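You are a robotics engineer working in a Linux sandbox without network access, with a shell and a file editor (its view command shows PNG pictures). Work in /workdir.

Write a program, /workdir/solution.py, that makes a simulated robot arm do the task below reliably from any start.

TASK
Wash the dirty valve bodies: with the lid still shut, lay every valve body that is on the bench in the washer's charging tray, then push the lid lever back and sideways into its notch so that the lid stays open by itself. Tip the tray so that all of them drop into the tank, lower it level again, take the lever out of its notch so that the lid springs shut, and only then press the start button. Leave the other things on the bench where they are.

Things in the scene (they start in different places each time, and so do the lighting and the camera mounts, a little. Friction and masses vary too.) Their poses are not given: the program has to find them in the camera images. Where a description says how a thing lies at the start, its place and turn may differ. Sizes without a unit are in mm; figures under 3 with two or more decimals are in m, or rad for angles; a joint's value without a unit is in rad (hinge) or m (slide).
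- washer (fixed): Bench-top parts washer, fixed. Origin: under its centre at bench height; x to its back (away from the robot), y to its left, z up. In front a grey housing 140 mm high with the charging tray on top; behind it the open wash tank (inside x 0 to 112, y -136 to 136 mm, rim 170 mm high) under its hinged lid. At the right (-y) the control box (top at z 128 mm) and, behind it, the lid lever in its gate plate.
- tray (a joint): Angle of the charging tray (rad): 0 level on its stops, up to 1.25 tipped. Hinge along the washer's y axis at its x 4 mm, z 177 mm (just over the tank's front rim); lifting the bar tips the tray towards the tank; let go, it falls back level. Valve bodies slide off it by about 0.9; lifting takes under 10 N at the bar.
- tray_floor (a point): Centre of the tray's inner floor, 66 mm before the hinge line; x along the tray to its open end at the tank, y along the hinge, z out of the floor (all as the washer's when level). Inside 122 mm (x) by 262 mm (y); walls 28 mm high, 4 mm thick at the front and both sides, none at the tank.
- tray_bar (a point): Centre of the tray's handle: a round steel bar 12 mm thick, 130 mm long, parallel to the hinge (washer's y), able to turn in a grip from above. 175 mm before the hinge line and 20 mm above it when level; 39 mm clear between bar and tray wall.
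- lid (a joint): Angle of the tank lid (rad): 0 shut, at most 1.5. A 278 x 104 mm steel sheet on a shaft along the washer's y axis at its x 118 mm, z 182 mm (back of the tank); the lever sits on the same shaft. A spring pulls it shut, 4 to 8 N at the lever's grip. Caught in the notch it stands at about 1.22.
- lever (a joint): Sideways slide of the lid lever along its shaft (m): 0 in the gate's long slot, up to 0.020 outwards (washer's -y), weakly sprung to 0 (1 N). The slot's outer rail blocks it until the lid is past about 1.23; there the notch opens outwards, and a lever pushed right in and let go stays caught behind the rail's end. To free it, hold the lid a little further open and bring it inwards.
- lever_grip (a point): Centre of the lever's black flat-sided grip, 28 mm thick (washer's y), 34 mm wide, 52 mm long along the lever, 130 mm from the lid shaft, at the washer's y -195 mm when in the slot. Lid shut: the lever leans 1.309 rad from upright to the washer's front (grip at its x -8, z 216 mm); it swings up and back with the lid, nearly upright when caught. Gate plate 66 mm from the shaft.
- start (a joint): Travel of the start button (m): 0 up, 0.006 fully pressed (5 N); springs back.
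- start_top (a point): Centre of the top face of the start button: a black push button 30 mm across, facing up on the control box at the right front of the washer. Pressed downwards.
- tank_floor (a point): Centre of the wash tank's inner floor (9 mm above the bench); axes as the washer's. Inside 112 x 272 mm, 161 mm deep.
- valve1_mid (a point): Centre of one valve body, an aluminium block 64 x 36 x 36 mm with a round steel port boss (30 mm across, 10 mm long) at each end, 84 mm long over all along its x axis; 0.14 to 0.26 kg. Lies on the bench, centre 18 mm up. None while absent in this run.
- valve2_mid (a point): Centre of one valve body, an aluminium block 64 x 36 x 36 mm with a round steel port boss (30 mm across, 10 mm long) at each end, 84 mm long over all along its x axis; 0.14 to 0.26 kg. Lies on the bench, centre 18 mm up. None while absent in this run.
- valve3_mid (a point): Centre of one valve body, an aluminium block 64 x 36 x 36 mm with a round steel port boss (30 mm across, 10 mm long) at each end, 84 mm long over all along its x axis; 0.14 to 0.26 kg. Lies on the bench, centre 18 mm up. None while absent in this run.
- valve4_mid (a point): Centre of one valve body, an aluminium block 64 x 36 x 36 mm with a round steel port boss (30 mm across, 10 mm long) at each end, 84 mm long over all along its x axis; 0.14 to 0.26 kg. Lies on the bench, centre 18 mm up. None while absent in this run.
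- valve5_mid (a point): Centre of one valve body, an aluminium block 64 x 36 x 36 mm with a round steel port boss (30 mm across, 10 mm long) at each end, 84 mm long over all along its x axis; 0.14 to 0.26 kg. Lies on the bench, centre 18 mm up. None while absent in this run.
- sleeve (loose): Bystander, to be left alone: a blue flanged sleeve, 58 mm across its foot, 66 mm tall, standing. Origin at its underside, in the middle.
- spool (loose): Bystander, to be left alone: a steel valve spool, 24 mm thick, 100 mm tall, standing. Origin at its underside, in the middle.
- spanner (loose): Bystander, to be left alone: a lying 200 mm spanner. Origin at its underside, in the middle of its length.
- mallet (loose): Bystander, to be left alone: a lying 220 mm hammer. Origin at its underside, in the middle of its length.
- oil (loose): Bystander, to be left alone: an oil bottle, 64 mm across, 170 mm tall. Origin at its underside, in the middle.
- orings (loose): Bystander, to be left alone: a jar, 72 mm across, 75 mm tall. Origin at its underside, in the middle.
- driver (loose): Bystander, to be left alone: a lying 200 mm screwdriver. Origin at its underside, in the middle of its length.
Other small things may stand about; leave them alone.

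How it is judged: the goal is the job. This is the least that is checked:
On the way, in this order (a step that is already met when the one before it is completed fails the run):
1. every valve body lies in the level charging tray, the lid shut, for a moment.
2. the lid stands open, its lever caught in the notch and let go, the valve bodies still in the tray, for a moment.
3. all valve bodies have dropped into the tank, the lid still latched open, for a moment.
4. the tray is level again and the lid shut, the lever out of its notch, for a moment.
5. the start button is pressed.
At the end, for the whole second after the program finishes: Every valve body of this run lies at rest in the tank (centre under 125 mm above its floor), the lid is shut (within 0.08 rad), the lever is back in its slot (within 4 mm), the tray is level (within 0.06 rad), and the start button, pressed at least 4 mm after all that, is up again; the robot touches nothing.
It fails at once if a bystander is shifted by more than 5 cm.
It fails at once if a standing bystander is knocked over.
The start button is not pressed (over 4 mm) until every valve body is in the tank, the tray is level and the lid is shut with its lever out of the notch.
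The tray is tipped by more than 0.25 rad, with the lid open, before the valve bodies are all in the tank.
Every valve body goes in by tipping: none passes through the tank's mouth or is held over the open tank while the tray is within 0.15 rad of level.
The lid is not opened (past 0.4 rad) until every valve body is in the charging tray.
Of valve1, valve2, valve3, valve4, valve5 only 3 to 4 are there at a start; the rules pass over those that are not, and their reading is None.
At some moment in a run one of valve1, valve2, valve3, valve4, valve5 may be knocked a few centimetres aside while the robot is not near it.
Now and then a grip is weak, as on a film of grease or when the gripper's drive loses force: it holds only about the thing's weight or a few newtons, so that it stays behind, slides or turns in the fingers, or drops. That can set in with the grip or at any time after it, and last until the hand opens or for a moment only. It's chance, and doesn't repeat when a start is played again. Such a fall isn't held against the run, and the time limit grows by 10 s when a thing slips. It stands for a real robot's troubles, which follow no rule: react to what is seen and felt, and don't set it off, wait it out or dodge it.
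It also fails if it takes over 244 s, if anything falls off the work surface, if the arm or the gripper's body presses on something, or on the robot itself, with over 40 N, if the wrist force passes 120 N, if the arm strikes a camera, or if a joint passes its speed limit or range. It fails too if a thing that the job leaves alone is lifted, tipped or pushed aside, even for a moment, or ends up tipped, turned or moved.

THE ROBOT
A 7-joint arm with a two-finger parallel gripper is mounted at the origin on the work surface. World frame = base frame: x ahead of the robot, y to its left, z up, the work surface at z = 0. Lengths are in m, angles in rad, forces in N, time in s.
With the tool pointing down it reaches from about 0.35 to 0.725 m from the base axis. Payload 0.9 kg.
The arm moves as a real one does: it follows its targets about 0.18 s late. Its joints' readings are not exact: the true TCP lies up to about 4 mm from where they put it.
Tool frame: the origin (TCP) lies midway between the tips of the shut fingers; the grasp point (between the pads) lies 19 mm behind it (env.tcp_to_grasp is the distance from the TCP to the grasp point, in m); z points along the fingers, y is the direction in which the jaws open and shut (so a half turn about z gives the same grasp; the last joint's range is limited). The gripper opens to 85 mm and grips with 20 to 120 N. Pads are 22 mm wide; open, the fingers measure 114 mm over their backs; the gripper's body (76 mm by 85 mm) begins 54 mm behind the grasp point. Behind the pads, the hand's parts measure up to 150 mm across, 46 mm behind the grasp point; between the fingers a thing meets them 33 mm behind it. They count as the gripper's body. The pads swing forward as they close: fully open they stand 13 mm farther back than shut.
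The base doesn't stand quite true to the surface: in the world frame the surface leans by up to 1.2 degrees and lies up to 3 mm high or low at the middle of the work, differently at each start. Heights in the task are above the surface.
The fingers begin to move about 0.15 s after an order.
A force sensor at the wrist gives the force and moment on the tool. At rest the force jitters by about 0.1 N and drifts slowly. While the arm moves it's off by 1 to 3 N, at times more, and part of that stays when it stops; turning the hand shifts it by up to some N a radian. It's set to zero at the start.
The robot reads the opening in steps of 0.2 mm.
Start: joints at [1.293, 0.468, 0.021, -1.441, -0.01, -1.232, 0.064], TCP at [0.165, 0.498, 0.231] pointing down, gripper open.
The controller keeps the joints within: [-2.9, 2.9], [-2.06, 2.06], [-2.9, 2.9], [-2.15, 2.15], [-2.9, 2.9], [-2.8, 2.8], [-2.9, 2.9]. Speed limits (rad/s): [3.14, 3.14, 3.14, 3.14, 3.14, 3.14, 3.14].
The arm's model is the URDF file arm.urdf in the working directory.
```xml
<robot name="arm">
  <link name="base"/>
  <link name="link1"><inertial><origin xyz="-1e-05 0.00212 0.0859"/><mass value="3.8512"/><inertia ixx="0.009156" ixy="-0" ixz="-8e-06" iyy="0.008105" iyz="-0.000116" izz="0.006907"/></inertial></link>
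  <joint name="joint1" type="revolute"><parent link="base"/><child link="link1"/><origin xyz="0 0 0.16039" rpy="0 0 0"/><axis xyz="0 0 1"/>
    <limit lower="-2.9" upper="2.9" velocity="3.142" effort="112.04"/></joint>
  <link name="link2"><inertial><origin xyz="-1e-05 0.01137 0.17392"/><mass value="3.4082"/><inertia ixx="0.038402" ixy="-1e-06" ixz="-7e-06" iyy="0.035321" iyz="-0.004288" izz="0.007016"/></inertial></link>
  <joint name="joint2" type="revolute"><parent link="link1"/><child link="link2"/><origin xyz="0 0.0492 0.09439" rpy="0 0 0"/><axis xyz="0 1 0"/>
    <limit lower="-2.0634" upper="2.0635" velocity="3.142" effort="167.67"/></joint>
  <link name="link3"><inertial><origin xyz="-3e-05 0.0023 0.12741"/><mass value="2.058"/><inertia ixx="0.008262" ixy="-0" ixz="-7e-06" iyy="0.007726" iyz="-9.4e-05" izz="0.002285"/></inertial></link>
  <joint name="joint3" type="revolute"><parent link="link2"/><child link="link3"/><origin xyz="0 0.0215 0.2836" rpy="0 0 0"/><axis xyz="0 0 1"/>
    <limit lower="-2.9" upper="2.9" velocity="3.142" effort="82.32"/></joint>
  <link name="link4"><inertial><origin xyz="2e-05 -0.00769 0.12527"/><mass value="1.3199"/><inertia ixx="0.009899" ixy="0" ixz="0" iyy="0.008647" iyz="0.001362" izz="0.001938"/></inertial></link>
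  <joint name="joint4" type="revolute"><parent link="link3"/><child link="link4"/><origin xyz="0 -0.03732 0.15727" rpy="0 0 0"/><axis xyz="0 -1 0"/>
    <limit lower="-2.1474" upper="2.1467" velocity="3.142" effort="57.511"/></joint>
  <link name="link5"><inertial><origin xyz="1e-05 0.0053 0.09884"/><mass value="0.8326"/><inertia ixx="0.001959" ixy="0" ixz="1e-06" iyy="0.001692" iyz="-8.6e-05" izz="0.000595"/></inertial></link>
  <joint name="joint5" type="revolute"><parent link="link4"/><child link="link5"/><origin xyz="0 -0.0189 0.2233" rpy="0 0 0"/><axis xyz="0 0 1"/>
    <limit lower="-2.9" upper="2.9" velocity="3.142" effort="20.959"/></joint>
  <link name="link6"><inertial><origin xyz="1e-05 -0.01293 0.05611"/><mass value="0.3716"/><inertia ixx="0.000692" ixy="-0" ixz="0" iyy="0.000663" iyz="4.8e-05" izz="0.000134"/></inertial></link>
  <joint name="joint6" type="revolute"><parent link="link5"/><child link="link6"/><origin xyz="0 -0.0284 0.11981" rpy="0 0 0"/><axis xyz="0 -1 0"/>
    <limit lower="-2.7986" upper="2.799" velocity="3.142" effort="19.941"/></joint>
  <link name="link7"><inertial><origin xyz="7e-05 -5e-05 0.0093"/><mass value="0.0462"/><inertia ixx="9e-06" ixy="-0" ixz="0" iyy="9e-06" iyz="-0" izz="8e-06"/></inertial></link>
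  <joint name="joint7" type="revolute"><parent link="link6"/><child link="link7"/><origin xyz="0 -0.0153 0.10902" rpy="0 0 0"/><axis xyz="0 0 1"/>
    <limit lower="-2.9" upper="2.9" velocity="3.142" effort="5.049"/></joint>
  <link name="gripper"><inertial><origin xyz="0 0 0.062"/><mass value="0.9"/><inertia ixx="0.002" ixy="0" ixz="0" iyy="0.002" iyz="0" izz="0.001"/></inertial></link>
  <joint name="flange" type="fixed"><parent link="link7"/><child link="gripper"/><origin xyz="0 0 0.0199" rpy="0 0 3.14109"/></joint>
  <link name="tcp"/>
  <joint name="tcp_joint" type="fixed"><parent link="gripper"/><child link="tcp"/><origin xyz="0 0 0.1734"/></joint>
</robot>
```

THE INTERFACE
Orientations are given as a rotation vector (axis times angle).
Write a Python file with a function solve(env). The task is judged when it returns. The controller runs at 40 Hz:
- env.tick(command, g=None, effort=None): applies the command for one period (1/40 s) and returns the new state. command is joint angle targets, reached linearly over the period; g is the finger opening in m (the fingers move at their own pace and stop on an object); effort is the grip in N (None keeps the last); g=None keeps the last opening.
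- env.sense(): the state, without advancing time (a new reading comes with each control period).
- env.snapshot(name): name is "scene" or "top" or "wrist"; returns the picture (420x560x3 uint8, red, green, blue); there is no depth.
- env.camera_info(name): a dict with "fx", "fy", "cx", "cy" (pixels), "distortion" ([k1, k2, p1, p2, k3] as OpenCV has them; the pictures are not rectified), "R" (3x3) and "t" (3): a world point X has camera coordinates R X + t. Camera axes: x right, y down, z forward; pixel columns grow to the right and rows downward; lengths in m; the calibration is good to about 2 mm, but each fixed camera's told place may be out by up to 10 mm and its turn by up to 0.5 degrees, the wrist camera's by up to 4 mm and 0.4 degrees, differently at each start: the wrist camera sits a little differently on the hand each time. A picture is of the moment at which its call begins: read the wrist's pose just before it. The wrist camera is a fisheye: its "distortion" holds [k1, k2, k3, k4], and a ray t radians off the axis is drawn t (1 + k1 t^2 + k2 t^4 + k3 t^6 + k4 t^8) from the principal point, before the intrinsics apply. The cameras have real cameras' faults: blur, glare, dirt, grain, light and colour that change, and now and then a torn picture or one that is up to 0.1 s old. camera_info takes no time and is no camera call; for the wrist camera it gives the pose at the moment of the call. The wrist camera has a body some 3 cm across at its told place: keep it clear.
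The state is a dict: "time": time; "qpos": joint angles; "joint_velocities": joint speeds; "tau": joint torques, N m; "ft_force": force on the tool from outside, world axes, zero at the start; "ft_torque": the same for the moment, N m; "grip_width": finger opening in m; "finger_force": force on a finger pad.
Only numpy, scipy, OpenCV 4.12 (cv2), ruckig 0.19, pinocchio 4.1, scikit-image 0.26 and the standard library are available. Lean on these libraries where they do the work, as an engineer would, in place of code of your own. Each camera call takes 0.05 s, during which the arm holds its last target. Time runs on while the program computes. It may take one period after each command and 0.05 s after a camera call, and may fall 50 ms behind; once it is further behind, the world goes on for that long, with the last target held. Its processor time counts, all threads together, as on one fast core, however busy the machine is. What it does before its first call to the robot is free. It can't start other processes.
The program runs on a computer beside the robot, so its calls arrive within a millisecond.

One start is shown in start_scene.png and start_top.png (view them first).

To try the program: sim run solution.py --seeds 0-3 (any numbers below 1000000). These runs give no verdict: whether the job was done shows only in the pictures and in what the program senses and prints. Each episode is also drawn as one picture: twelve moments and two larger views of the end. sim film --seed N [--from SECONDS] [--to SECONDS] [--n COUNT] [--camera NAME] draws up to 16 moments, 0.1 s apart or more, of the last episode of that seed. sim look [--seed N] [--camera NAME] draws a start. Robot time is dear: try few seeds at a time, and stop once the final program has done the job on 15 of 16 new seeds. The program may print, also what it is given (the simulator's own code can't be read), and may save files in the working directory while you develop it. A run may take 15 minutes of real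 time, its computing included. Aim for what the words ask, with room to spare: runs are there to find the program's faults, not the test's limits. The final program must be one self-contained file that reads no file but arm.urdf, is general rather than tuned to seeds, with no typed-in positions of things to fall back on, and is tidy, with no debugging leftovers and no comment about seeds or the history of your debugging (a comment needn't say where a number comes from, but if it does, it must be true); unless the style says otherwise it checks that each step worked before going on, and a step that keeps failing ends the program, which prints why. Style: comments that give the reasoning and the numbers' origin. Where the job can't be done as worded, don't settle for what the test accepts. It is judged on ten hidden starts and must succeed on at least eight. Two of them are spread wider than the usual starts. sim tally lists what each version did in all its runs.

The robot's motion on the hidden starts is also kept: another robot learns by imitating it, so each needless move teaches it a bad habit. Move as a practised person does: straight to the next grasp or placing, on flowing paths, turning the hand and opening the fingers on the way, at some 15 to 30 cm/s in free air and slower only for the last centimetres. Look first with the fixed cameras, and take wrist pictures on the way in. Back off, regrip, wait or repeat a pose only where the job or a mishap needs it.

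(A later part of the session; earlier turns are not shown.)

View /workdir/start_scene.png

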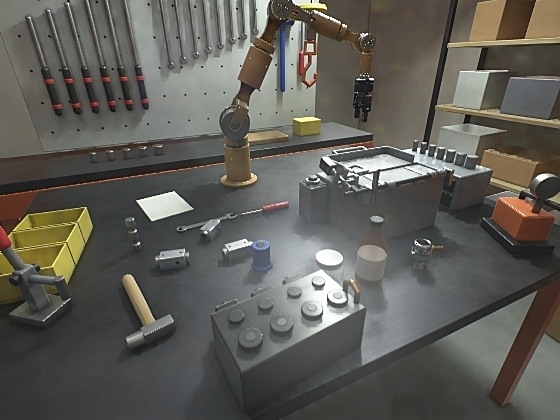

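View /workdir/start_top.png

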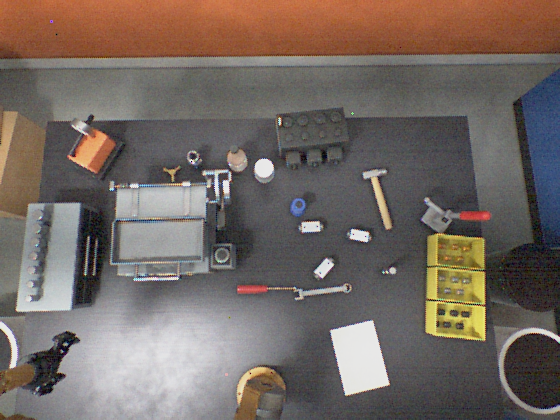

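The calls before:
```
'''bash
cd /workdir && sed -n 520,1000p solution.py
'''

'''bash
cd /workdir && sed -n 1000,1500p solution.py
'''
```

```text
             line((-170, 65, 194), (-135, 65, 194), -Y, 6),         # the bar's arms
             line((-163, 58, 193), (-135, 58, 193), Y, 6))])
LID_EDGES = np.vstack([
    line((105, -139, 179), (105, 139, 179), -X, 12),
    line((7, -130, 185), (7, 130, 185), X, 12),
    mirrored(line((14, 139, 174), (105, 139, 174), -Y, 6))])
# The same lid standing open; what lies behind its edges then may be darker or brighter.
OPEN_LID_EDGES = np.vstack([line((8, -139, 177), (8, 139, 177), EITHER, 12),
                            mirrored(line((10, 139, 175), (105, 139, 175), EITHER, 6))])
OPEN_LID_EDGES[:, :3] = (OPEN_LID_EDGES[:, :3] - LID_SHAFT) @ turn(LID_CAUGHT * Y).T + LID_SHAFT
OPEN_LID_EDGES[:, 3:6] = OPEN_LID_EDGES[:, 3:6] @ turn(LID_CAUGHT * Y).T
WASHER_EDGES = np.vstack([
    TRAY_EDGES, LID_EDGES,
    line((-141, -210, 130), (-141, -150, 130), X, 6),           # control box
    line((-140, -212, 125), (-75, -212, 125), Y, 6),
    ring(np.array([-105, -181.5, 139]), 22.5, False),           # the button's bright collar
    ring(np.array([-105, -181.5, 141]), 14.5, True),
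    line((-26, -206, 233), (20, -206, 221), EITHER, 6),         # lever grip
    line((-26, -181, 232), (20, -181, 220), EITHER, 6)])
# The outline of the fully open pads in the tool frame, placed so that it fits on average.
PAD_EDGES = mirrored(line((-12, 42.6, -17), (10, 42.6, -17), EITHER, 3),
                     line((-12, 42.6, -17), (-12, 42.6, -45), EITHER, 4),
                     line((10, 42.6, -17), (10, 49.6, -17), EITHER, 2),
                     line((10, 49.6, -17), (10, 49.6, -29), EITHER, 4))
# A valve's top face.
VALVE_EDGES = np.vstack([mirrored(line((-31, 18, 0), (31, 18, 0), -Y, 5)),
                         line((33, -17, 0), (33, 17, 0), -X, 5), line((-33, -17, 0), (-33, 17, 0), X, 5)])


def edge_profiles(view, frame, edges, reach):
    """Edge strength (0 to 1) across each visible model point, in half pixels to +-reach, and
    how many pixels the point moves that way when the frame shifts or turns."""
    points = frame.world(edges[:, :3])
    pixels = view.project(points)
    motion = np.stack([view.project(points + 1e-4 * axis) - pixels for axis in (X, Y, Z)], axis=-1) / 1e-4
    along = np.einsum("nij,nj->ni", motion, edges[:, 3:6] @ frame.axes.T)
    along /= np.linalg.norm(along, axis=1, keepdims=True)
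    across = along[:, ::-1] * [-1, 1]
    gain = np.einsum("ni,nij->nj", across, motion)
    sign = np.sign((gain * (edges[:, 6:] @ frame.axes.T)).sum(axis=1, keepdims=True))
    scan = pixels[:, None] + np.arange(-reach - 0.5, reach + 1, 0.5)[:, None] * across[:, None]
    grey = np.mean([sample(view.grey, scan + k * along[:, None]) for k in (-1.5, 0, 1.5)], axis=0)
    slope = grey[:, 2:] - grey[:, :-2]
    slope = np.where(sign == 0, np.abs(slope), np.maximum(slope * sign, 0))
    strength = slope ** 2 / (slope ** 2 + np.maximum(0.6 * slope.max(axis=1, keepdims=True), 4) ** 2)
    seen = sample(view.clear, pixels[None])[0] > 0
    return strength[seen], np.hstack([gain, np.cross(points - frame.origin, gain)])[seen]


def fit_edges(views, frame, edges, reaches, freedom):
    """Move a frame until its edges lie on the pictures' edges; returns it and the match (0 to 0.7).

    Each point is drawn to the edges within a window that narrows step by step, so a wrong edge
    nearby does not trap the fit. `freedom` is the expected size of the three shifts and turns.
    """
    for reach in reaches:
        strength, jac = map(np.vstack, zip(*[edge_profiles(v, frame, edges, reach) for v in views]))
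        if len(strength) < len(edges) / 3:
            return frame, 0.0
        offsets = np.linspace(-reach, reach, strength.shape[1])
        move = np.zeros(6)
        for window in np.r_[np.geomspace(reach / 2, 0.8, 7), 0.8, 0.8]:
            pull = strength * np.exp(-0.5 * ((offsets - (jac @ move)[:, None]) / window) ** 2)
            mass = pull.sum(axis=1) + 1e-9
            weight = mass / (mass + window / 2) / (1 + window ** 2)
            move = np.linalg.solve(jac.T * weight @ jac + np.diag(np.power(freedom, -2.0)),
                                   jac.T @ (weight * (pull @ offsets) / mass))
        frame = Frame(frame.origin + move[:3], turn(move[3:]) @ frame.axes)
    landed = np.clip(np.rint(2 * (jac @ move + reach)).astype(int), 0, len(offsets) - 1)
    return frame, strength[np.arange(len(strength)), landed].mean()


FLAT = (0.01, 0.01, 1e-5, 1e-5, 1e-5, 0.03)         # slides and turns on the bench
LEVEL = (0.01, 0.01, 0.005, 1e-3, 1e-3, 0.02)       # its height is free too
LEANING = (0.01, 0.01, 0.005, 0.004, 0.004, 0.02)   # and it leans with the bench


# ------------------------------------------------------------------------------ finding things

def find_washer(top, others):
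    """Search the top picture for the washer's outline; the other cameras help to choose."""
    cell = 0.004
    cells = grid((0.2, 0.9), (-0.6, 0.7), 0.195, cell)
    edges = EdgeMap(cv2.GaussianBlur(sample(top.grey, top.project(cells)), (0, 0), 0.7))
    # Here the thin walls are a pixel wide, so only an edge's direction counts, not its bright side.
    lengthwise = np.abs(WASHER_EDGES[:, 3]) > 0.9
    crosswise = np.abs(WASHER_EDGES[:, 4]) > 0.9
    yaws = np.arange(-0.6, 0.61, 0.04)
    scores = []
    for yaw in yaws:
        field = cv2.GaussianBlur(edges.towards(yaw) ** 2 - edges.towards(yaw + np.pi / 2) ** 2, (0, 0), 0.8)
        offsets = (WASHER_EDGES[:, :3] @ turn(yaw * Z).T)[:, :2] / cell
        scores.append(edges.mean(field, offsets[crosswise][::2]) - edges.mean(field, offsets[lengthwise][::2]))
    best, best_yaw = np.max(scores, axis=0) / 2, yaws[np.argmax(scores, axis=0)]
    guesses = []
    for at in peaks(best, 5, 0.1)[:8]:
        frame = Frame(cells[at] * [1, 1, 0], turn(best_yaw[at] * Z))
        frame, match = fit_edges([top], frame, WASHER_EDGES, (3,), FLAT)
        match += sum(fit_edges([view], frame, WASHER_EDGES, (7,), FLAT)[1] for view in others)
        guesses.append((match + 2 * best[at], frame))
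    if not guesses:
        raise Failure("the washer is not to be seen")
    return max(guesses, key=lambda guess: guess[0])[1]


def lid_evidence(view, washer):
    """(how shut the lid looks, how well the level tray's edges match).

    Shut, the lid's edges lie where they should and it is as bright as the tray; open, the dark
    tank shows instead. Trial runs averaged over 0.3 with the lid shut and under 0.1 with it open.
    """
    frame, tray = fit_edges([view], washer, TRAY_EDGES, *(((12, 4), LEVEL) if view.fisheye else ((5, 3), FLAT)))
    shut, raised = (fit_edges([view], frame, edges, (4,), (1e-3,) * 3 + (1e-4,) * 3)[1]
                    for edges in (LID_EDGES, OPEN_LID_EDGES))
    greys = []
    for stretch in ((0.025, 0.07), (-0.1, -0.03)):      # lid, tray floor
        pixels = view.project(frame.world(grid(stretch, (-0.1, 0.1), TRAY_FLOOR[2], 0.006)))
        shown = sample(view.clear, pixels) > 0
        if shown.mean() < 0.3:
            return 0.0, 0.0
        greys.append(np.median(sample(view.grey, pixels)[shown]) + 1)
    return shut - raised + 0.6 * (np.clip(greys[0] / greys[1], 0.4, 1) - 0.8), tray


def lid_shutness(evidence):
    """The mean of `lid_evidence`, weighted by how well each picture shows the washer."""
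    shutness, tray = np.transpose(evidence)
    return np.average(shutness, weights=tray ** 4 + 1e-9)


CELL = 0.003
VALVE_SCORE = 0.74      # in trial pictures valves scored 0.76 to 0.9, other things seldom over 0.7


def valve_scores(view, cells):
    """For each cell of a level plane, how well a valve's bright top fits there, and its best yaw.

    The score is the geometric mean over six stretches of the outline, so all must show. An end
    may show at the block or at the boss.
    """
    edges = EdgeMap(sample(view.grey, view.project(cells)))
    yaws = np.arange(18) * np.pi / 18
    scores = []
    for yaw in yaws:
        to_cells = turn(yaw * Z)[:2, :2].T * MM / CELL
        along, across = edges.towards(yaw), edges.towards(yaw + np.pi / 2)
        product = 1
        for end in (1, -1):
            for side in (1, -1):
                flank = [(end * x, side * 18.5) for x in (4, 11, 18, 25)]
                product = product * np.maximum(-side * edges.mean(across, flank @ to_cells), 0)
            block, boss = ([(end * x, y) for y in (-12, -4, 4, 12)] @ to_cells for x in (34, 41))
            ends = np.maximum(-end * edges.mean(along, block), -end * edges.mean(along, boss))
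            product = product * np.maximum(ends, 0)
        scores.append(product)
    return np.max(scores, axis=0) ** (1 / 6), yaws[np.argmax(scores, axis=0)]


Sighting = namedtuple("Sighting", "camera top yaw error time")


def sight_valve(view, top, yaw, reaches):
    """Fit a valve's top face to a picture, starting from a guess: (Sighting, match)."""
    frame, match = fit_edges([view], Frame(top, turn(yaw * Z)), VALVE_EDGES, reaches,
                             (0.005, 0.005, 1e-5, 1e-5, 1e-5, 0.1))
    # The wrist camera's error grows with distance, and when a bright flank shows beside the top.
    # A fixed camera may be 10 mm and 0.5 degrees out.
    sight = frame.local(view.centre)
    error = 0.0005 + 0.015 * sight @ sight + 0.007 * abs(unit(sight)[1]) if view.fisheye else 0.012
    return Sighting(view.centre, frame.origin, frame.yaw, error, view.time), match


class Valve:
    """A lying valve: the middle of its top face and its yaw, from all its sightings."""

    def __init__(self, sighting, score):
        self.sightings = []
        self.score = score                  # its best in any picture
        self.hits = self.belief = 1         # times found; the same less the misses, at most 5
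        self.add(sighting)

    def add(self, sighting):
        """Cross the lines of sight that agree. Old ones fade, in case the valve was knocked;
        a stale picture's line misses the others and is outvoted."""
        self.sightings = self.sightings[-13:] + [sighting]
        cameras, tops, yaws, errors, times = map(np.array, zip(*self.sightings))
        rays = (tops - cameras) / np.linalg.norm(tops - cameras, axis=1, keepdims=True)
        off_ray = np.eye(3) - rays[:, :, None] * rays[:, None]
        trust = np.exp((times - times[-1]) / 1.5) / errors ** 2

        def agreement(point, slack):
            misses = np.linalg.norm(np.einsum("nij,nj->ni", off_ray, point - tops), axis=1)
            return np.exp(-0.5 * (misses / (2 * errors + slack)) ** 2)

        top = max(tops, key=lambda point: (np.sqrt(trust) * agreement(point, 0.003)).sum())
        bench = np.outer(Z, Z) / 0.003 ** 2     # sightings lie on the surface, known to about 3 mm
        for slack in (0.004, 0.002, 0.001):
            weights = trust * agreement(top, slack)
            pulls = weights[:, None, None] * off_ray
            top = np.linalg.solve(pulls.sum(axis=0) + bench,
                                  np.einsum("nij,nj->i", pulls, tops) + bench @ tops[-1])
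        self.top, self.yaw = top, np.angle((weights * np.exp(2j * yaws)).sum()) / 2
        self.error = weights.sum() ** -0.5


class Tracker:
    """The valves on one level surface, kept up to date from every picture."""

    def __init__(self, cells, allowed, spacing):
        self.cells, self.allowed = cells, allowed
        self.spacing = spacing      # a sighting nearer than this to a valve is that valve's bright flank
        self.tracks = []

    @property
    def valves(self):
        """Those seen in at least two pictures more than they were missed in, and clearly in one."""
        return [valve for valve in self.tracks if valve.belief >= 2 and valve.score > VALVE_SCORE + 0.05]

    def look_for_valves(self, view, clear):
        pixels = view.project(self.cells)
        shown = sample(clear, pixels)
        scores, yaws = valve_scores(view, self.cells)
        # The hand or the picture's edge can cut a long bright thing down to a valve's length.
        whole = cv2.erode(sample(view.clear, pixels), cv2.getStructuringElement(cv2.MORPH_ELLIPSE, (21, 21)))
        # Aluminium has the bench's tint; the hammer's handle, just as wide, is much redder.
        red, _, blue = cv2.split(cv2.blur(sample(view.colour, pixels), (7, 7)).astype(np.float32) + 10)
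        warmth = (red - blue) / (red + blue)
        grey = warmth < np.median(warmth[::5, ::5]) + 0.1
        found = peaks(scores * shown * whole * grey * self.allowed, 13, VALVE_SCORE)
        sightings = [sight_valve(view, self.cells[at], yaws[at], (3,))[0] for at in found]
        missed, fresh = list(self.tracks), set(range(len(sightings)))
        pairs = [(np.linalg.norm(valve.top[:2] - sighting.top[:2]), i, valve)
                 for valve in self.tracks for i, sighting in enumerate(sightings)]
        for distance, i, valve in sorted(pairs, key=lambda pair: pair[0]):
            if distance < 0.08 and i in fresh and valve in missed:      # knocks of up to 65 mm were seen
                valve.add(sightings[i])
                valve.hits, valve.belief = valve.hits + 1, min(valve.belief + 1, 5)
                valve.score = max(valve.score, scores[found[i]])
                fresh.remove(i)
                missed.remove(valve)
        for valve in missed:
            near = np.linalg.norm(self.cells[..., :2] - valve.top[:2], axis=-1) < 0.025
            if not near.any():
                continue
            distance = np.linalg.norm(valve.top - view.centre)
            # Close up, glare or a finger may hide half the outline; the rest still shows where it lies.
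            if distance < 0.3 and valve.hits >= 2:
                level = self.cells[near][:, 2].mean()
                sighting, match = sight_valve(view, np.r_[valve.top[:2], level], valve.yaw, (8, 4))
                if match > 0.36:
                    valve.add(sighting)
                    continue
            # A miss counts only where the place is in plain sight, near, and not lost in glare.
            plain = (shown * whole)[near].mean() > 0.8 and sample(view.grey, pixels[near][None]).mean() < 200
            if plain and (distance < 0.55 or not view.fisheye) and scores[near].max() < VALVE_SCORE - 0.08:
                valve.belief -= 1
        self.tracks = [valve for valve in self.tracks if valve.belief > 0]
        for i in fresh:
            if all(np.linalg.norm(valve.top[:2] - sightings[i].top[:2]) > self.spacing for valve in self.valves):
                self.tracks.append(Valve(sightings[i], scores[found[i]]))


def tray_tracker(washer):
    cells = grid((-0.17, 0.05), (-0.18, 0.18), TRAY_FLOOR[2] + VALVE_WIDTH, CELL)
    inside = (np.abs(cells - TRAY_FLOOR)[..., :2] < (0.05, 0.118)).all(axis=-1)
    return Tracker(washer.world(cells), inside, 0.033)


def disc_scores(image, radius):
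    """For each cell, how well a bright disc fits there (0 to 1)."""
    edges = EdgeMap(image)
    angles = np.arange(16) * np.pi / 8
    rim = [edges.mean(edges.dx, [offset]) * float(-np.cos(a)) + edges.mean(edges.dy, [offset]) * float(-np.sin(a))
           for a in angles for offset in [radius / CELL * np.array([np.cos(a), np.sin(a)])]]
    return np.maximum(sum(rim) / len(rim), 0) ** 2


class Bench(Tracker):
    """The valves and the standing bystanders within reach, beside and before the washer."""

    def __init__(self, washer):
        cells = grid((0.22, 0.87), (-0.66, washer.origin[1]), 0, CELL)
        super().__init__(cells, np.hypot(cells[..., 0], cells[..., 1]) < 0.76, 0.05)
        self.level_with(washer)
        self.evidence = {kind: np.zeros(cells.shape[:2], np.float32) for kind in ("sleeve", "spool", "jar")}
        self.looks = {kind: np.full(cells.shape[:2], 0.5, np.float32) for kind in self.evidence}

    def level_with(self, washer):
        """The washer stands on the bench, so its height and lean are the bench's."""
        self.cells[..., 2] += VALVE_WIDTH - washer.local(self.cells)[..., 2]

    def look_for_bystanders(self, view, clear):
        """Score each standing thing's top at its own height; only the true place agrees in all views."""
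        pixels = {height: view.project(self.cells + (height - VALVE_WIDTH) * Z) for height in (0.008, 0.066, 0.08, 0.1)}
        # The sleeve is bluer than the bench and than its surroundings, both at its foot and at its top;
        # the top's rim then fixes its place.
        blue = view.colour.astype(np.float32) @ np.float32([-0.5, -0.5, 1])
        sleeve = 1
        for height in (0.008, 0.066):
            flat = sample(blue, pixels[height])
            flat -= np.maximum(cv2.blur(flat, (61, 61)), np.median(flat[::5, ::5]))
            sleeve = sleeve * cv2.GaussianBlur(np.clip(flat / 25 - 0.2, 0, 1), (0, 0), 4)
        sleeve *= 0.3 + disc_scores(sample(view.colour[..., 2].astype(np.float32), pixels[0.066]), 0.021)
        # The spool's top is a small disc, and its foot must show as some edge or other.
        foot = EdgeMap(sample(view.grey, pixels[0.008])).busyness()
        spool = disc_scores(sample(view.grey, pixels[0.1]), 0.012) * np.minimum(foot / 0.5, 1) ** 2
        jar = disc_scores(sample(view.grey, pixels[0.08]), 0.033)
        # A wrist picture counts where it looks down steeply; a fixed camera's may be some cells out.
        below = view.centre - self.cells - 0.04 * Z
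        steep = np.clip(2.5 * below[..., 2] / np.linalg.norm(below, axis=-1) - 1.25, 0, 1) if view.fisheye else 1
        for kind, score, height in (("sleeve", sleeve, 0.066), ("spool", spool, 0.1), ("jar", jar, 0.08)):
            if not view.fisheye and kind != "sleeve":
                score = cv2.GaussianBlur(cv2.dilate(score, np.ones((7, 7))), (0, 0), 1.5)
            weight = steep * sample(clear, pixels[height])
            self.evidence[kind] += weight * score
            self.looks[kind] += weight

    def look_for_valves(self, view, clear):
        """A jar's white lid, half hidden by the gate, can pass for a valve; so jars are left out."""
        clear = clear.copy()
        view.blank(clear, self.places("jar", 0.35, 2) + 0.07 * Z, 0.036)
        super().look_for_valves(view, clear)

    def places(self, kind, least, count):
        """The feet of the best-scoring bystanders of one kind; a valve itself can score too."""
        scores = self.evidence[kind] / self.looks[kind]
        feet = (self.cells[at] - VALVE_WIDTH * Z for at in peaks(scores, 15, least))
        free = (foot for foot in feet if all(np.linalg.norm((foot - v.top)[:2]) > 0.045 for v in self.valves))
        return np.reshape(list(itertools.islice(free, count)), (-1, 3))

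    def cylinders(self, but=None):
        """Everything on the bench except one valve, as (x, y, radius, top) cylinders."""
        # Each kind: the score it must reach, how many candidates to keep clear of, and its shape.
        # The jar's lid and the bottle's shoulder look alike, so both count as bottles.
        kinds = (("sleeve", 0.05, 1, ((0.023, 0.067), (0.03, 0.012))),
                 ("spool", 0.33, 4, ((0.014, 0.102),)),
                 ("jar", 0.3, 3, ((0.037, 0.095), (0.02, 0.172))))
        found = [(x, y, radius, z + height) for kind, least, count, shape in kinds
                 for x, y, z in self.places(kind, least, count) for radius, height in shape]
        for valve in self.valves:
            if valve is not but:
                found += [(*(valve.top + x * turn(valve.yaw * Z)[:, 0])[:2], 0.02, valve.top[2])
                          for x in (-0.024, 0, 0.024)]
        return np.reshape(found, (-1, 4))


# ------------------------------------------------------------------------------ taking a valve

class Grasp:
    """A way to take a valve across its width: which end the camera faces, the hand's lean and
    how far from the middle. A rolled hand holds the valve by its edges. A tight
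    grasp opens less and stays higher, which keeps the knuckles above the sleeve."""

    def __init__(self, awkwardness, yaw, pitch, roll, along, tight):
        self.yaw, self.pitch, self.roll, self.awkwardness = yaw, pitch, roll, awkwardness
        self.opening = VALVE_WIDTH * (np.cos(roll) + abs(np.sin(roll))) + (0.011 if tight else 0.014 if roll else 0.02)
        # Reach 8 mm past the valve's middle, less if the lowest pad corner would near the bench.
        drop = (self.opening / 2 + 0.008) * abs(np.sin(roll)) + 0.011 * abs(np.sin(pitch))
        depth = min(0.003 if tight else 0.008,
                    pad_setback(self.opening) + (0.012 - drop) / np.cos(roll) / np.cos(pitch))
        self.valve_at = np.array([along * np.cos(pitch), 0, along * np.sin(pitch) - depth])

    def pose(self, valve):
        pose = np.r_[valve.top - VALVE_WIDTH / 2 * Z, self.yaw + wrap(valve.yaw - self.yaw, np.pi),
                     self.pitch, self.roll]
        return shifted(pose, -tool_axes(pose) @ self.valve_at)

    def placing(self, washer, slot):
        """The pose that lays the valve on the tray's floor, `slot` to the left of its middle."""
        pose = np.r_[washer.world(TRAY_FLOOR + slot * Y + VALVE_WIDTH / 2 * Z), washer.yaw, self.pitch, 0]
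        return shifted(pose, -tool_axes(pose) @ self.valve_at)


def grasp_cost(grasp, valve, obstacles, slot):
    """1 for each 1.5 mm that the way in is tighter than 10 mm; more near contact or out of reach."""
    pose = grasp.pose(valve)
    poses = np.array([backed(pose, distance) for distance in (0, 0.02, 0.04, 0.06)])
    gap = obstacles.clearance(poses, hand_spheres(grasp.opening)).min()
    beyond = overreach(np.vstack([poses, backed(pose, 0.11), grasp.placing(obstacles.washer, slot)])).max()
    return (max(0, 0.010 - gap) + 3 * max(0, 0.003 - gap) + 10 * beyond) / 0.0015


def choose_grasp(valve, obstacles, slot, pause, now=None, worst=np.inf):
    """The plainest grasp with room round it: (grasp, cost), or (None, `worst`) if none is cheaper.

    `now` is the grasp that the hand is already turning for. `pause` is called every 15 ms or so.
    """
    bearing = np.arctan2(valve.top[1], valve.top[0])
    options = []
    pitches, rolls = np.arange(-2, 3) * 0.2, np.arange(-4, 5) * 0.1
    for flip, pitch, roll, along, tight in itertools.product((0, np.pi), pitches, rolls, (0, 0.011, -0.011), (0, 1)):
        yaw = bearing + wrap(valve.yaw + flip - bearing)
        if abs(yaw - bearing) > 2.6:            # joint 7 ends at 2.9
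            continue
        # Roll is dearest: it is the one lean that the pads cannot share with the valve's flat sides.
        cost = (6 * abs(roll) + 30 * roll ** 2 + 5 * abs(pitch) + 100 * abs(along) + 0.5 * tight
                + abs(yaw - obstacles.washer.yaw))
        if now is not None and abs(yaw - now.yaw) > np.pi / 2:
            cost += 4
        options.append((cost, yaw, pitch, roll, along, tight))
    best = (None, worst)
    for count, (cost, *choice) in enumerate(sorted(options), 1):
        if cost >= best[1]:
            break
        grasp = Grasp(cost, *choice)
        cost += grasp_cost(grasp, valve, obstacles, slot)
        if cost < best[1]:
            best = (grasp, cost)
        if count % 50 == 0:
            pause()
    return best


def slot_room(loaded, slot):
    """The gaps round a valve laid at `slot` and round the fingers that hold it, given the
    (x, y, yaw) of the valves already in the tray. A valve counts as three discs."""
    discs = [(x + s * np.cos(yaw) - TRAY_FLOOR[0], y + s * np.sin(yaw) - slot)
             for x, y, yaw in loaded for s in (-0.024, 0, 0.024)]
    wall = 0.131 - abs(slot)
    body = min([wall] + [np.hypot(max(abs(x) - 0.024, 0), y) - 0.018 for x, y in discs]) - 0.018
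    fingers = min([wall - 0.03] + [np.hypot(x, abs(y) - 0.03) - 0.018 for x, y in discs]) - 0.007
    return body, fingers


def free_slot(loaded):
    """The farthest place with room for valve and fingers. After a knock or a drop there may be
    none; then the place with most room for the valve, which is let go when the fingers land."""
    places = [*SLOTS, *np.linspace(0.108, -0.108, 73)]
    roomy = (slot for slot in places if min(slot_room(loaded, slot)) > 0.002)
    return next(roomy, max(places, key=lambda slot: slot_room(loaded, slot)[0]))


# ------------------------------------------------------------------------------------ the job

class Job:
    """What is known about the job, and its steps. Which step comes next follows from what is
    known, so after a mishap the work carries on from wherever things really stand."""

    def __init__(self, env):
        self.arm = Arm(env)
        self.mount_error = np.zeros(3)      # of the wrist camera, in the tool frame
        self.washer = self.bench = None
        self.washer_views = []
        self.washer_support = 0             # wrist pictures that agree on the washer's place
        self.held = None                    # the Grasp of the valve in the hand
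        self.taken_at = None                # the pose at which it was taken
        self.dropped = None                 # where the hand was when it lost one
        self.expected = 0                   # valves to account for after that
        self.count = 3                      # valves known to exist; the task has at least 3
        self.loaded = []                    # (x, y, yaw) on the washer of those in the tray
        self.free_force = np.zeros(3)       # the force reading just before the last grip
        self.lid_open = False               # None while it is not known
        self.emptied = self.started = False

    def say(self, text):
        print(f"{self.arm.state['time']:6.1f} s  {text}")

    def run(self):
        self.survey()
        mishaps = Counter()
        while not self.started:
            step = self.next_step()
            try:
                step()
            except Mishap as mishap:
                self.say(f"{step.__name__}: {mishap}")
                mishaps[step.__name__, len(self.loaded)] += 1
                self.recover(step)
                if max(mishaps.values()) >= ATTEMPTS:
                    raise Failure(f"{step.__name__} went wrong {ATTEMPTS} times, last because {mishap}")

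    def next_step(self):
        if self.lid_open is None:
            return self.check_lid
        if self.emptied:
            return self.shut_lid if self.lid_open else self.press_start
        if self.lid_open:
            return self.tip_tray
        if self.held:
            return self.place_valve
        if self.dropped is not None:
```

```text
        if self.dropped is not None:
            return self.find_dropped
        if self.bench.valves:
            return self.take_valve
        return self.open_lid if len(self.loaded) >= self.count else self.search

    def recover(self, step):
        """Stop, let go of anything but a valve, and draw back from whatever is near."""
        arm = self.arm
        if self.held and self.slack_at_bench():
            self.regrip()
            if self.held:
                return
        pressing = np.linalg.norm(arm.force) > 10
        arm.halt() if pressing else arm.brake()
        if not self.held:
            arm.release(0.036 if step == self.tip_tray else 0.05)
        if pressing or arm.lead[2] < 0.08 or self.lid_open is None:
            arm.follow([max((backed(arm.lead, d) for d in (0.06, 0.04, 0.02)), key=lambda pose: -overreach(pose))])
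        arm.finish(0.55)

    # ---- looking

    def fixed_view(self, camera, count=1):
        """The median of several pictures is free of grain and of a torn one."""
        shots = [self.arm.snapshot(camera) for _ in range(count)]
        picture, info, hand = shots[-1]
        if count > 1:
            picture = np.median([shot[0] for shot in shots], axis=0).astype(np.uint8)
        view = View(picture, info, self.arm.state["time"], False)
        spheres = hand_spheres(self.arm.width, self.held and self.held.valve_at)
        view.blank(view.clear, hand.world(spheres[:, :3]), spheres[:, 3])
        return view

    def wrist_view(self):
        picture, info, hand = self.arm.snapshot("wrist")
        view = View(picture, info, self.arm.state["time"], True)
        view.centre += hand.axes @ self.mount_error
        spheres = hand_spheres(self.arm.width, self.held and self.held.valve_at)
        spheres = spheres[spheres[:, 2] > -0.13]        # the parts that stand before the camera
        view.blank(view.clear, hand.world(spheres[:, :3]), spheres[:, 3])
        return view

    def obstacles(self, but=None):
        return Obstacles(self.washer, self.lid_open, self.bench.cylinders(but))

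    def look_at_bench(self, view):
        """The work is cut into pieces that each fit in before the arm's next target is due."""
        clear = view.clear_of(Obstacles(self.washer, self.lid_open))
        self.bench.look_for_valves(view, clear)
        self.arm.step()
        self.bench.look_for_bystanders(view, clear)
        self.arm.step()

    def look_from_fixed_cameras(self):
        for camera in ("top", "scene"):
            self.look_at_bench(self.fixed_view(camera))

    def survey(self):
        """Find everything with the fixed cameras, and the wrist camera's true place from the pads."""
        shots = [self.arm.snapshot("wrist") for _ in range(2)]
        hand = shots[0][2]
        views = [View(picture, info, 0, True) for picture, info, _ in shots]
        pads, _ = fit_edges(views, hand, PAD_EDGES, (10, 4), (0.003,) * 3 + (1e-5,) * 3)
        self.mount_error = -hand.local(pads.origin)
        top, scene = self.fixed_view("top", 3), self.fixed_view("scene", 3)
        self.washer = find_washer(top, [scene, self.wrist_view()])
        self.bench = Bench(self.washer)
        for view in (top, scene):
            self.look_at_bench(view)

    def refine_washer(self, view):
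        """Fit the washer to the wrist pictures that agree on its place; stale ones do not."""
        if self.loaded or np.linalg.norm(self.washer.local(view.centre)[:2] - TRAY_FLOOR[:2]) > 0.3:
            return
        frame, match = fit_edges([view], self.washer, WASHER_EDGES, (16, 8, 4), LEVEL)
        if match < 0.38:                    # good views score 0.5 to 0.65, wrong places about 0.25
            return
        self.washer_views.append((view, frame, match))
        views, frames, matches = zip(*self.washer_views)
        origins = np.array([frame.origin for frame in frames])
        agree = np.linalg.norm(origins[:, None] - origins, axis=2) < 0.006
        best = np.argmax(agree @ matches)
        views = list(itertools.compress(views, agree[best]))
        start = Frame(origins[agree[best]].mean(axis=0), turn(frames[best].yaw * Z))
        self.arm.step()
        self.washer, _ = fit_edges(views[-6:], start, WASHER_EDGES, (4, 3), LEANING)
        self.washer_support = len(views)
        self.bench.level_with(self.washer)
        self.arm.step()

    # ---- moving

    def no_bump(self, limit):
        """A watch for forces over `limit`, once the hand has left the contact it started from."""
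        start = self.arm.hand().origin

        def watch():
            if np.linalg.norm(self.arm.force) > limit and np.linalg.norm(self.arm.hand().origin - start) > 0.012:
                raise Mishap("the hand met something")
        return watch

    def still_gripping(self, thickness, thing):
        def watch():
            if self.arm.width < thickness - 0.006:
                raise Mishap(f"the {thing} slipped out of the fingers")
        return watch

    def yielding(self, hinge, sideways):
        """A watch that lets the hand give way along the radius of a hinge, and along it if `sideways`.

        The arm measured 3 to 8 N/mm stiff and lags 0.18 s, so 0.3 mm/s per N is stable. The
        first 3 N may be the sensor's own error.
        """
        def watch():
            arm = self.arm
            radial = (self.washer.local(arm.hand().world(-TCP_TO_GRASP * Z)) - hinge) * [1, 0, 1]
            for direction in [unit(radial)] + [Y] * sideways:
                direction = self.washer.axes @ direction
                push = (arm.force - rest) @ direction
                arm.slack += 0.0003 * DT * (push - np.clip(push, -3, 3)) * direction

        rest = self.free_force
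        return watch

    def fly(self, goal, opening, enter, look=None, via=None):
        """Make for a pose, setting the fingers and handing wrist pictures to `look` on the way.
        Returns with the last centimetres of the route still to run."""
        arm = self.arm
        arm.brake()
        start = arm.lead
        # Among the washer's parts the fingers first draw straight back, and keep their opening.
        obstacles, spheres = self.obstacles(), hand_spheres(max(opening, arm.opening))
        leave = 0.045 if obstacles.clearance(start[None], spheres)[0] < 0.02 else 0
        arm.follow(plan_path(start, goal, obstacles, spheres, leave, enter, via=via))
        with arm.watching(self.no_bump(20)):
            while len(arm.route) > 8:
                if np.linalg.norm(arm.hand().origin - start[:3]) >= 0.7 * leave:
                    arm.opening = opening
                if look:
                    look(self.wrist_view())
                arm.wait(min(0.125, (len(arm.route) - 8) * DT))
        arm.opening = opening

    def take_hold(self, thickness, thing):
        """Finish a flight by gripping. The fingers are ordered early, to arrive with the hand."""
        arm = self.arm
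        with arm.watching(self.no_bump(15)):
            arm.finish(0.3)
        self.free_force = arm.force
        # 30 N is several times the 10 N needed, and light enough to let the thing turn in the pads.
        if not arm.grip(thickness, 30):
            raise Mishap(f"the fingers did not close on the {thing}")

    # ---- loading the tray

    def lookout(self, point):
        """The pose from which the wrist camera looks straight down on a point."""
        pose = np.r_[point[:2] - 0.06 * self.washer.axes[:2, 0], 0.3, self.washer.yaw, 0, 0]
        pose[:2] *= np.clip(np.hypot(*pose[:2]), 0.38, 0.62) / np.hypot(*pose[:2])
        return pose

    def over_washer(self):
        """A bend for the first flight, so that the wrist camera passes over the whole washer."""
        to_come = not self.washer_views and self.arm.heading() is None
        return self.washer.world([-0.17, 0.1, 0.42]) if to_come else None

    def take_valve(self):
        """Take the valve that is easiest to take: that may make room round the others."""
        arm = self.arm
        slot = free_slot(self.loaded)
        least = np.inf
        for candidate in sorted(self.bench.valves, key=lambda v: v.top[1]):
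            way = 3 * np.linalg.norm(candidate.top - self.washer.origin)
            option, cost = choose_grasp(candidate, self.obstacles(candidate), slot, arm.step, worst=least - way)
            if option:
                valve, grasp, least = candidate, option, cost + way
        grasp = self.approach(valve, grasp, slot)
        rest = arm.force
        if arm.finish(0.25, until=lambda: np.linalg.norm(arm.force - rest) > 12):
            arm.halt()
            # Just short of the goal it is only the bench, a little higher than it looked.
            if np.linalg.norm(arm.lead[:3] - grasp.pose(valve)[:3]) > 0.012:
                raise Mishap("the fingers came down on something")
            arm.follow([backed(arm.lead, 0.003)])
        self.bench.tracks.remove(valve)
        if not arm.grip(VALVE_WIDTH, VALVE_GRIP):
            self.lose_valve(certain=False)
            raise Mishap("the fingers did not close on the valve")
        self.count = max(self.count, len(self.loaded) + 1)
        self.held, self.taken_at = grasp, arm.lead

    def approach(self, valve, grasp, slot):
        """Fly towards a valve, correcting the goal from pictures on the way; returns the grasp."""
        arm = self.arm
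        arm.brake()
        start, goal, obstacles = arm.lead, grasp.pose(valve), self.obstacles(valve)
        tolerated = 0

        def set_course(leave, heading=None):
            enter = 0.06 if heading is None else np.clip(np.linalg.norm(arm.lead[:3] - goal[:3]) - 0.03, 0.035, 0.06)
            path = plan_path(arm.lead, goal, obstacles, hand_spheres(grasp.opening), leave, enter,
                             heading, self.over_washer())
            arm.follow(path, ends=(0.08 if heading is None else FREE_SPEED, 0.05), creep=0.032)

        leave = 0.045 if obstacles.clearance(start[None], hand_spheres(arm.opening))[0] < 0.01 else 0
        set_course(leave)
        with arm.watching(self.no_bump(20)):
            while len(arm.route) > 12:
                if np.linalg.norm(arm.hand().origin - start[:3]) >= leave:
                    arm.opening = grasp.opening
                view = self.wrist_view()
                self.refine_washer(view)
                self.look_at_bench(view)
                if valve not in self.bench.tracks:
                    raise Mishap("the valve is no longer where it was seen")
                # From 0.35 m on, the wrist camera shows what really stands round the valve.
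                obstacles, better = self.obstacles(valve), None
                cramp = grasp_cost(grasp, valve, obstacles, slot)
                if np.linalg.norm(arm.lead[:2] - goal[:2]) < 0.35 and cramp > tolerated + 2 and len(arm.route) > 24:
                    better, _ = choose_grasp(valve, obstacles, slot, arm.step, grasp, grasp.awkwardness + cramp - 1)
                    grasp = better or grasp
                    tolerated = grasp_cost(grasp, valve, obstacles, slot)
                change, goal = grasp.pose(valve) - goal, grasp.pose(valve)
                if better or np.linalg.norm(change[:3]) > 0.025:
                    set_course(0, arm.heading())
                else:
                    arm.bend(change)
                arm.wait(0.075)
        arm.opening = grasp.opening
        # It must have been seen just now or, if glare hides it from here, many times before.
        fresh = valve.sightings[-1].time > arm.state["time"] - 1.2
        if valve.error > 0.006 or valve.hits < (3 if fresh else 8):
            valve.belief -= 2
            raise Mishap("the wrist camera has not seen the valve well enough")
        if self.washer_support < 2:
            raise Failure("the wrist camera does not find the washer where the top camera put it")
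        self.say(f"DBG valve at {valve.top.round(4)} w {self.washer.local(valve.top).round(3)} yaw {valve.yaw:.2f} err {valve.error:.4f} grasp {grasp.yaw:.2f} {grasp.pitch:.1f} {grasp.roll:.1f} {grasp.opening:.3f} {grasp.valve_at.round(3)} cost {grasp_cost(grasp, valve, self.obstacles(valve), slot):.1f}")
        return grasp

    def place_valve(self):
        """Carry the valve to the tray and lower it until the floor is felt."""
        arm = self.arm

        def holding_valve():
            if arm.width < VALVE_WIDTH - 0.006:
                self.lose_valve()
                raise Mishap("the valve slipped out of the fingers")
            if self.slack_at_bench():
                raise Mishap("the grip went slack before the valve was lifted")

        with arm.watching(holding_valve):
            with arm.watching(self.no_bump(20)):
                slot = self.carry()
                goal = self.held.placing(self.washer, slot)
                # The valve's height in the hand is known to about 4 mm: the last stretch is slow,
                # and so is the whole way down if the fingers may land on a neighbour.
                cramped = min(slot_room(self.loaded, slot)) < 0
                arm.follow([shifted(goal, 0.003 * Z)], 0.06 if cramped else 0.15, (0.15, 0.035), append=True)
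                arm.follow([shifted(goal, -0.012 * Z)], 0.025, append=True)
                # The arm is now out of the fixed cameras' way: has anything on the bench moved?
                self.look_from_fixed_cameras()
            recent = deque(maxlen=16)

            def touching():
                recent.append(arm.force[2])
                return recent[-1] > np.median(recent) + 4 or np.linalg.norm(arm.force) > 15

            touched = arm.finish(0.55, until=touching)
        arm.halt()
        height = arm.lead[2] - goal[2]
        self.say(f"DBG touch {touched} {height:.4f} slot {slot:.3f} {np.round(self.loaded, 3).tolist()}")
        arm.release(VALVE_WIDTH + 0.009)
        # A valve taken by a rolled hand lands on an edge, early, and falls flat when let go.
        if not touched or height > 0.011 + 0.02 * abs(self.held.roll):
            self.lose_valve()
            raise Mishap("the valve did not come down on the tray's floor as expected")
        self.held = None
        self.loaded.append((TRAY_FLOOR[0], slot, 0.0))
        self.say(f"valve {len(self.loaded)} lies in the tray")

    def carry(self):
        """Fly the valve to just over a free place in the tray, and return that slot. Valves in
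        the tray can be knocked too, so the wrist camera checks them on the way in."""
        arm, grasp, laid = self.arm, self.held, list(self.loaded)
        spheres = hand_spheres(VALVE_WIDTH, grasp.valve_at)

        def set_course(slot, leave, heading=None):
            above = shifted(grasp.placing(self.washer, slot), 0.045 * Z)
            arm.follow(plan_path(arm.lead, above, self.obstacles(), spheres, leave, 0, heading),
                       ends=(0.08 if heading is None else FREE_SPEED, 0.13))

        slot = free_slot(laid)
        set_course(slot, 0.05 if arm.lead[2] < 0.06 else 0)
        tray, tracks = tray_tracker(self.washer), []
        for x, y, yaw in laid:
            top = self.washer.world([x, y, TRAY_FLOOR[2] + VALVE_WIDTH])
            tracks.append(Valve(Sighting(top + Z, top, yaw + self.washer.yaw, 0.004, arm.state["time"]), 1))
            tracks[-1].belief = 5
        tray.tracks = list(tracks)
        while len(arm.route) > 8:
            arm.step()
            if not laid or np.linalg.norm(self.washer.local(arm.hand().origin)[:2] - (TRAY_FLOOR[0], slot)) > 0.25:
                continue
            view = self.wrist_view()
            tray.look_for_valves(view, view.clear)
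            for i, valve in enumerate(tracks):
                x, y, _ = self.washer.local(valve.top)
                # Slanting views are some mm out; a real shift is larger and seen more than once.
                moved = np.hypot(x - laid[i][0], y - laid[i][1]) > 0.01 and valve.hits >= 3
                self.loaded[i] = (x, y, valve.yaw - self.washer.yaw) if moved else laid[i]
            if min(slot_room(self.loaded, slot)) < 0 and abs(free_slot(self.loaded) - slot) > 0.004:
                slot = free_slot(self.loaded)
                set_course(slot, 0, arm.heading())
        return slot

    def lose_valve(self, certain=True):
        """Note a valve to look for; one that was never in the hand may not exist."""
        self.held, self.dropped = None, self.arm.hand().origin
        self.expected = min(len(self.loaded) + len(self.bench.valves) + 1, len(SLOTS)) if certain else 0

    def slack_at_bench(self):
        """The pads have lost much of their force, and the valve is still as good as on the bench."""
        return (self.arm.state["finger_force"] < 0.6 * VALVE_GRIP
                and self.arm.hand().origin[2] < self.taken_at[2] + 0.012)

    def regrip(self):
        """Open, go back down to where the valve was taken, and shut the fingers afresh."""
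        arm = self.arm
        arm.halt()
        arm.release(self.held.opening)
        arm.follow([self.taken_at], 0.06)
        if arm.finish(0.3, until=lambda: np.linalg.norm(arm.force) > 15):
            arm.halt()
        if not arm.grip(VALVE_WIDTH, VALVE_GRIP):
            self.lose_valve()

    def all_found(self):
        return len(self.loaded) + len(self.bench.valves) >= self.expected

    def find_dropped(self):
        """Look for a lost valve: from where the hand is, then from over the tray and over the bench."""
        arm, tray = self.arm, tray_tracker(self.washer)
        fell_at = self.washer.local(self.dropped)
        over_tray = bool((np.abs(fell_at - TRAY_FLOOR)[:2] < (0.055, 0.125)).all())

        def look(view):
            tray.look_for_valves(view, view.clear)
            arm.step()
            self.look_at_bench(view)

        lookouts = [self.washer.world(TRAY_FLOOR)] + [self.washer.world([0, -0.33, 0])] * (not over_tray)
        for point in [None] * (not over_tray) + lookouts:
            if point is not None:
                self.fly(self.lookout(point), 0.05, 0, look)
                arm.finish(0.4)
            for _ in range(2):
                look(self.wrist_view())
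            self.look_from_fixed_cameras()
            # Shadows in the tray can pass for a valve in one picture or two, but not in four.
            seen = sorted((v for v in tray.valves if v.belief >= 4), key=lambda v: v.error)
            if not self.all_found() and len(seen) > len(self.loaded):
                self.loaded = [(*self.washer.local(v.top)[:2], v.yaw - self.washer.yaw)
                               for v in seen[:len(self.loaded) + 1]]
                self.say("the valve has landed in the tray")
            if self.all_found():
                break
        else:
            if not over_tray:
                raise Failure("a dropped valve is neither on the open bench nor in the tray")
            self.say("the valve was let go inside the tray's walls and is not on the bench: it counts as loaded")
            self.loaded.append((*fell_at[:2], 0.0))
        self.dropped = None

    def search(self):
        """Fewer valves are known than there must be: pass the wrist camera over the bench."""
        def look(view):
            self.refine_washer(view)
            self.look_at_bench(view)

        for aside in (0.33, 0.6):
            self.fly(self.lookout(self.washer.world([0, -aside, 0])), 0.05, 0, look, self.over_washer())
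            if self.bench.valves:
                return
        raise Failure(f"only {len(self.loaded)} of at least {self.count} valves were found")

    # ---- lever, tray and button

    def lever_pose(self, angle, out=0.0):
        """The hand on the lever's grip with the lid at `angle` and the lever slid `out`.

        The hand pitches with the lever as far as the arm's reach allows, and the flat grip
        twists between the pads for the rest. More than 0.6 rad would straighten the wrist.
        """
        def pose(angle, out, pitch):
            lean = LEVER_LEAN - angle
            point = LID_SHAFT + (LEVER_LENGTH + 0.003) * np.array([-np.sin(lean), 0, np.cos(lean)]) - out * Y
            return backed(holding(self.washer.world(point), LEVER_WIDTH, self.washer.yaw, pitch), 0.003)

        pitches = np.arange(0, 0.9, 0.05)
        shut = min(pitches, key=lambda p: 1e3 * overreach(pose(0, 0, p)) + abs(p - 0.6))
        raised = min(pitches, key=lambda p: 1e3 * overreach(backed(pose(1.4, NOTCH_DEPTH, p), 0.05)) + abs(p - 0.1))
        return np.array([pose(a, out, np.interp(a, (0, 1.3), (shut, raised))) for a in np.atleast_1d(angle)])

    def push_along(self, direction):
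        """The force on the hand along a washer axis, since it took hold."""
        return (self.arm.force - self.free_force) @ self.washer.axes @ direction

    def lever_not_jammed(self):
        """Swinging the lever took up to about 20 N, spring and twisting pads together."""
        radial = self.washer.local(self.arm.hand().world(-TCP_TO_GRASP * Z)) - LID_SHAFT
        if abs(self.push_along(Y)) > 25 or abs(self.push_along(unit(np.cross(Y, radial)))) > 35:
            raise Mishap("the lever is blocked by the gate")

    def check_lid(self):
        """See how the lid stands, from over the tray's right end: close to both lever and bar."""
        self.fly(self.lookout(self.washer.world(TRAY_FLOOR - 0.1 * Y)), 0.05, 0)
        self.arm.finish(0.3)
        views = [self.wrist_view() for _ in range(3)] + [self.fixed_view("top")]
        self.say(f"DBG check {[np.round(lid_evidence(view, self.washer), 2) for view in views]}")
        self.lid_open = bool(lid_shutness([lid_evidence(view, self.washer) for view in views]) < 0.19)

    def open_lid(self):
        arm = self.arm

        def look(view):
            self.look_at_bench(view)
            if self.bench.valves:
                raise Mishap("there is still a valve on the bench")

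        # The notch opens from 1.23 to 1.5 rad, and the twisting grip was seen to lag the hand by
        # up to 0.1 rad. Sideways the hand goes 2 mm beyond the notch, so the lever is pressed home.
        swing = self.lever_pose(np.linspace(0, 1.45, 30))
        settle = self.lever_pose(np.linspace(1.45, 1.1, 8), NOTCH_DEPTH + 0.002)
        self.fly(swing[0], 0.05, 0.05, look)
        self.lid_open = None
        self.take_hold(LEVER_WIDTH, "lever")
        with arm.watching(self.still_gripping(LEVER_WIDTH, "lever"), self.lever_not_jammed):
            with arm.watching(self.yielding(LID_SHAFT, True)):
                arm.follow(swing, 0.15)
                arm.finish(0.05)
            with arm.watching(self.yielding(LID_SHAFT, False)):
                arm.follow(settle[:1], 0.05)
                arm.finish(0.15)
                # The spring pulls the hand forward until the rail's end takes the lever.
                arm.follow(settle, 0.04)
                caught = arm.finish(0.4, until=lambda: self.push_along(X) > 5)
        arm.halt()
        self.say(f"DBG caught {caught} {self.washer.local(arm.hand().world(-TCP_TO_GRASP * Z)).round(4)}")
        if not caught or self.washer.local(arm.lead[:3])[1] > LID_SHAFT[1] - NOTCH_DEPTH / 2:
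            raise Mishap("the lever was not felt to catch in the notch")
        arm.release(0.05)
        self.lid_open = True
        self.say("the lever is caught in the notch")

    def tip_tray(self):
        arm = self.arm
        # Valves slide off by about 0.9 rad and the tray stops at 1.25.
        bar = [self.washer.world(TRAY_HINGE + turn(angle * Y) @ TRAY_BAR) for angle in np.linspace(0, 1.12, 24)]
        swing = np.array([holding(point, BAR_WIDTH, self.washer.yaw + np.pi / 2) for point in bar])
        evidence = []
        # Open 36 mm, the inner finger keeps 12 mm from the tray's wall.
        self.fly(swing[0], 0.036, 0.04, lambda view: evidence.append(lid_evidence(view, self.washer)))
        evidence.append(lid_evidence(self.fixed_view("top"), self.washer))
        self.say(f"DBG lid {lid_shutness(evidence):.2f}")
        if lid_shutness(evidence) > 0.25:
            self.lid_open = None
            raise Mishap("the lid has not stayed open")
        self.take_hold(BAR_WIDTH, "bar")
        with arm.watching(self.still_gripping(BAR_WIDTH, "bar"), self.yielding(TRAY_HINGE, True)):
            arm.follow(swing, 0.15)
            arm.finish(0.6)                 # the last valve needs a moment to slide
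            arm.follow(swing[::-1], 0.17)
            arm.finish(0.35, until=lambda: len(arm.route) < 8 and self.push_along(Z) > 8)
        arm.halt() if self.push_along(Z) > 8 else arm.brake()
        arm.opening = 0.036
        tray = tray_tracker(self.washer)
        for view in (self.wrist_view(), self.fixed_view("top")):
            tray.look_for_valves(view, view.clear)
        arm.release(0.036)
        if tray.valves:
            raise Mishap("a valve is still in the tray")
        self.emptied = True
        self.say("the tray is empty and level")

    def shut_lid(self):
        arm = self.arm
        caught, lifted = self.lever_pose([LID_CAUGHT, 1.39], NOTCH_DEPTH - 0.001)
        # The lever is guided most of the way; the spring shuts the last 0.1 rad, without a slam.
        swing = self.lever_pose(np.linspace(1.39, 0.1, 28))
        self.fly(caught, 0.05, 0.045)
        self.lid_open = None
        self.take_hold(LEVER_WIDTH, "lever")
        with arm.watching(self.still_gripping(LEVER_WIDTH, "lever"), self.lever_not_jammed):
            with arm.watching(self.yielding(LID_SHAFT, False)):
                arm.follow([lifted], 0.06)
                arm.follow(swing[:1], 0.05, append=True)
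                arm.finish(0.1)
            with arm.watching(self.yielding(LID_SHAFT, True)):
                arm.follow(swing, 0.17, ends=(0.05, 0.05))
                arm.finish(0.3)
```

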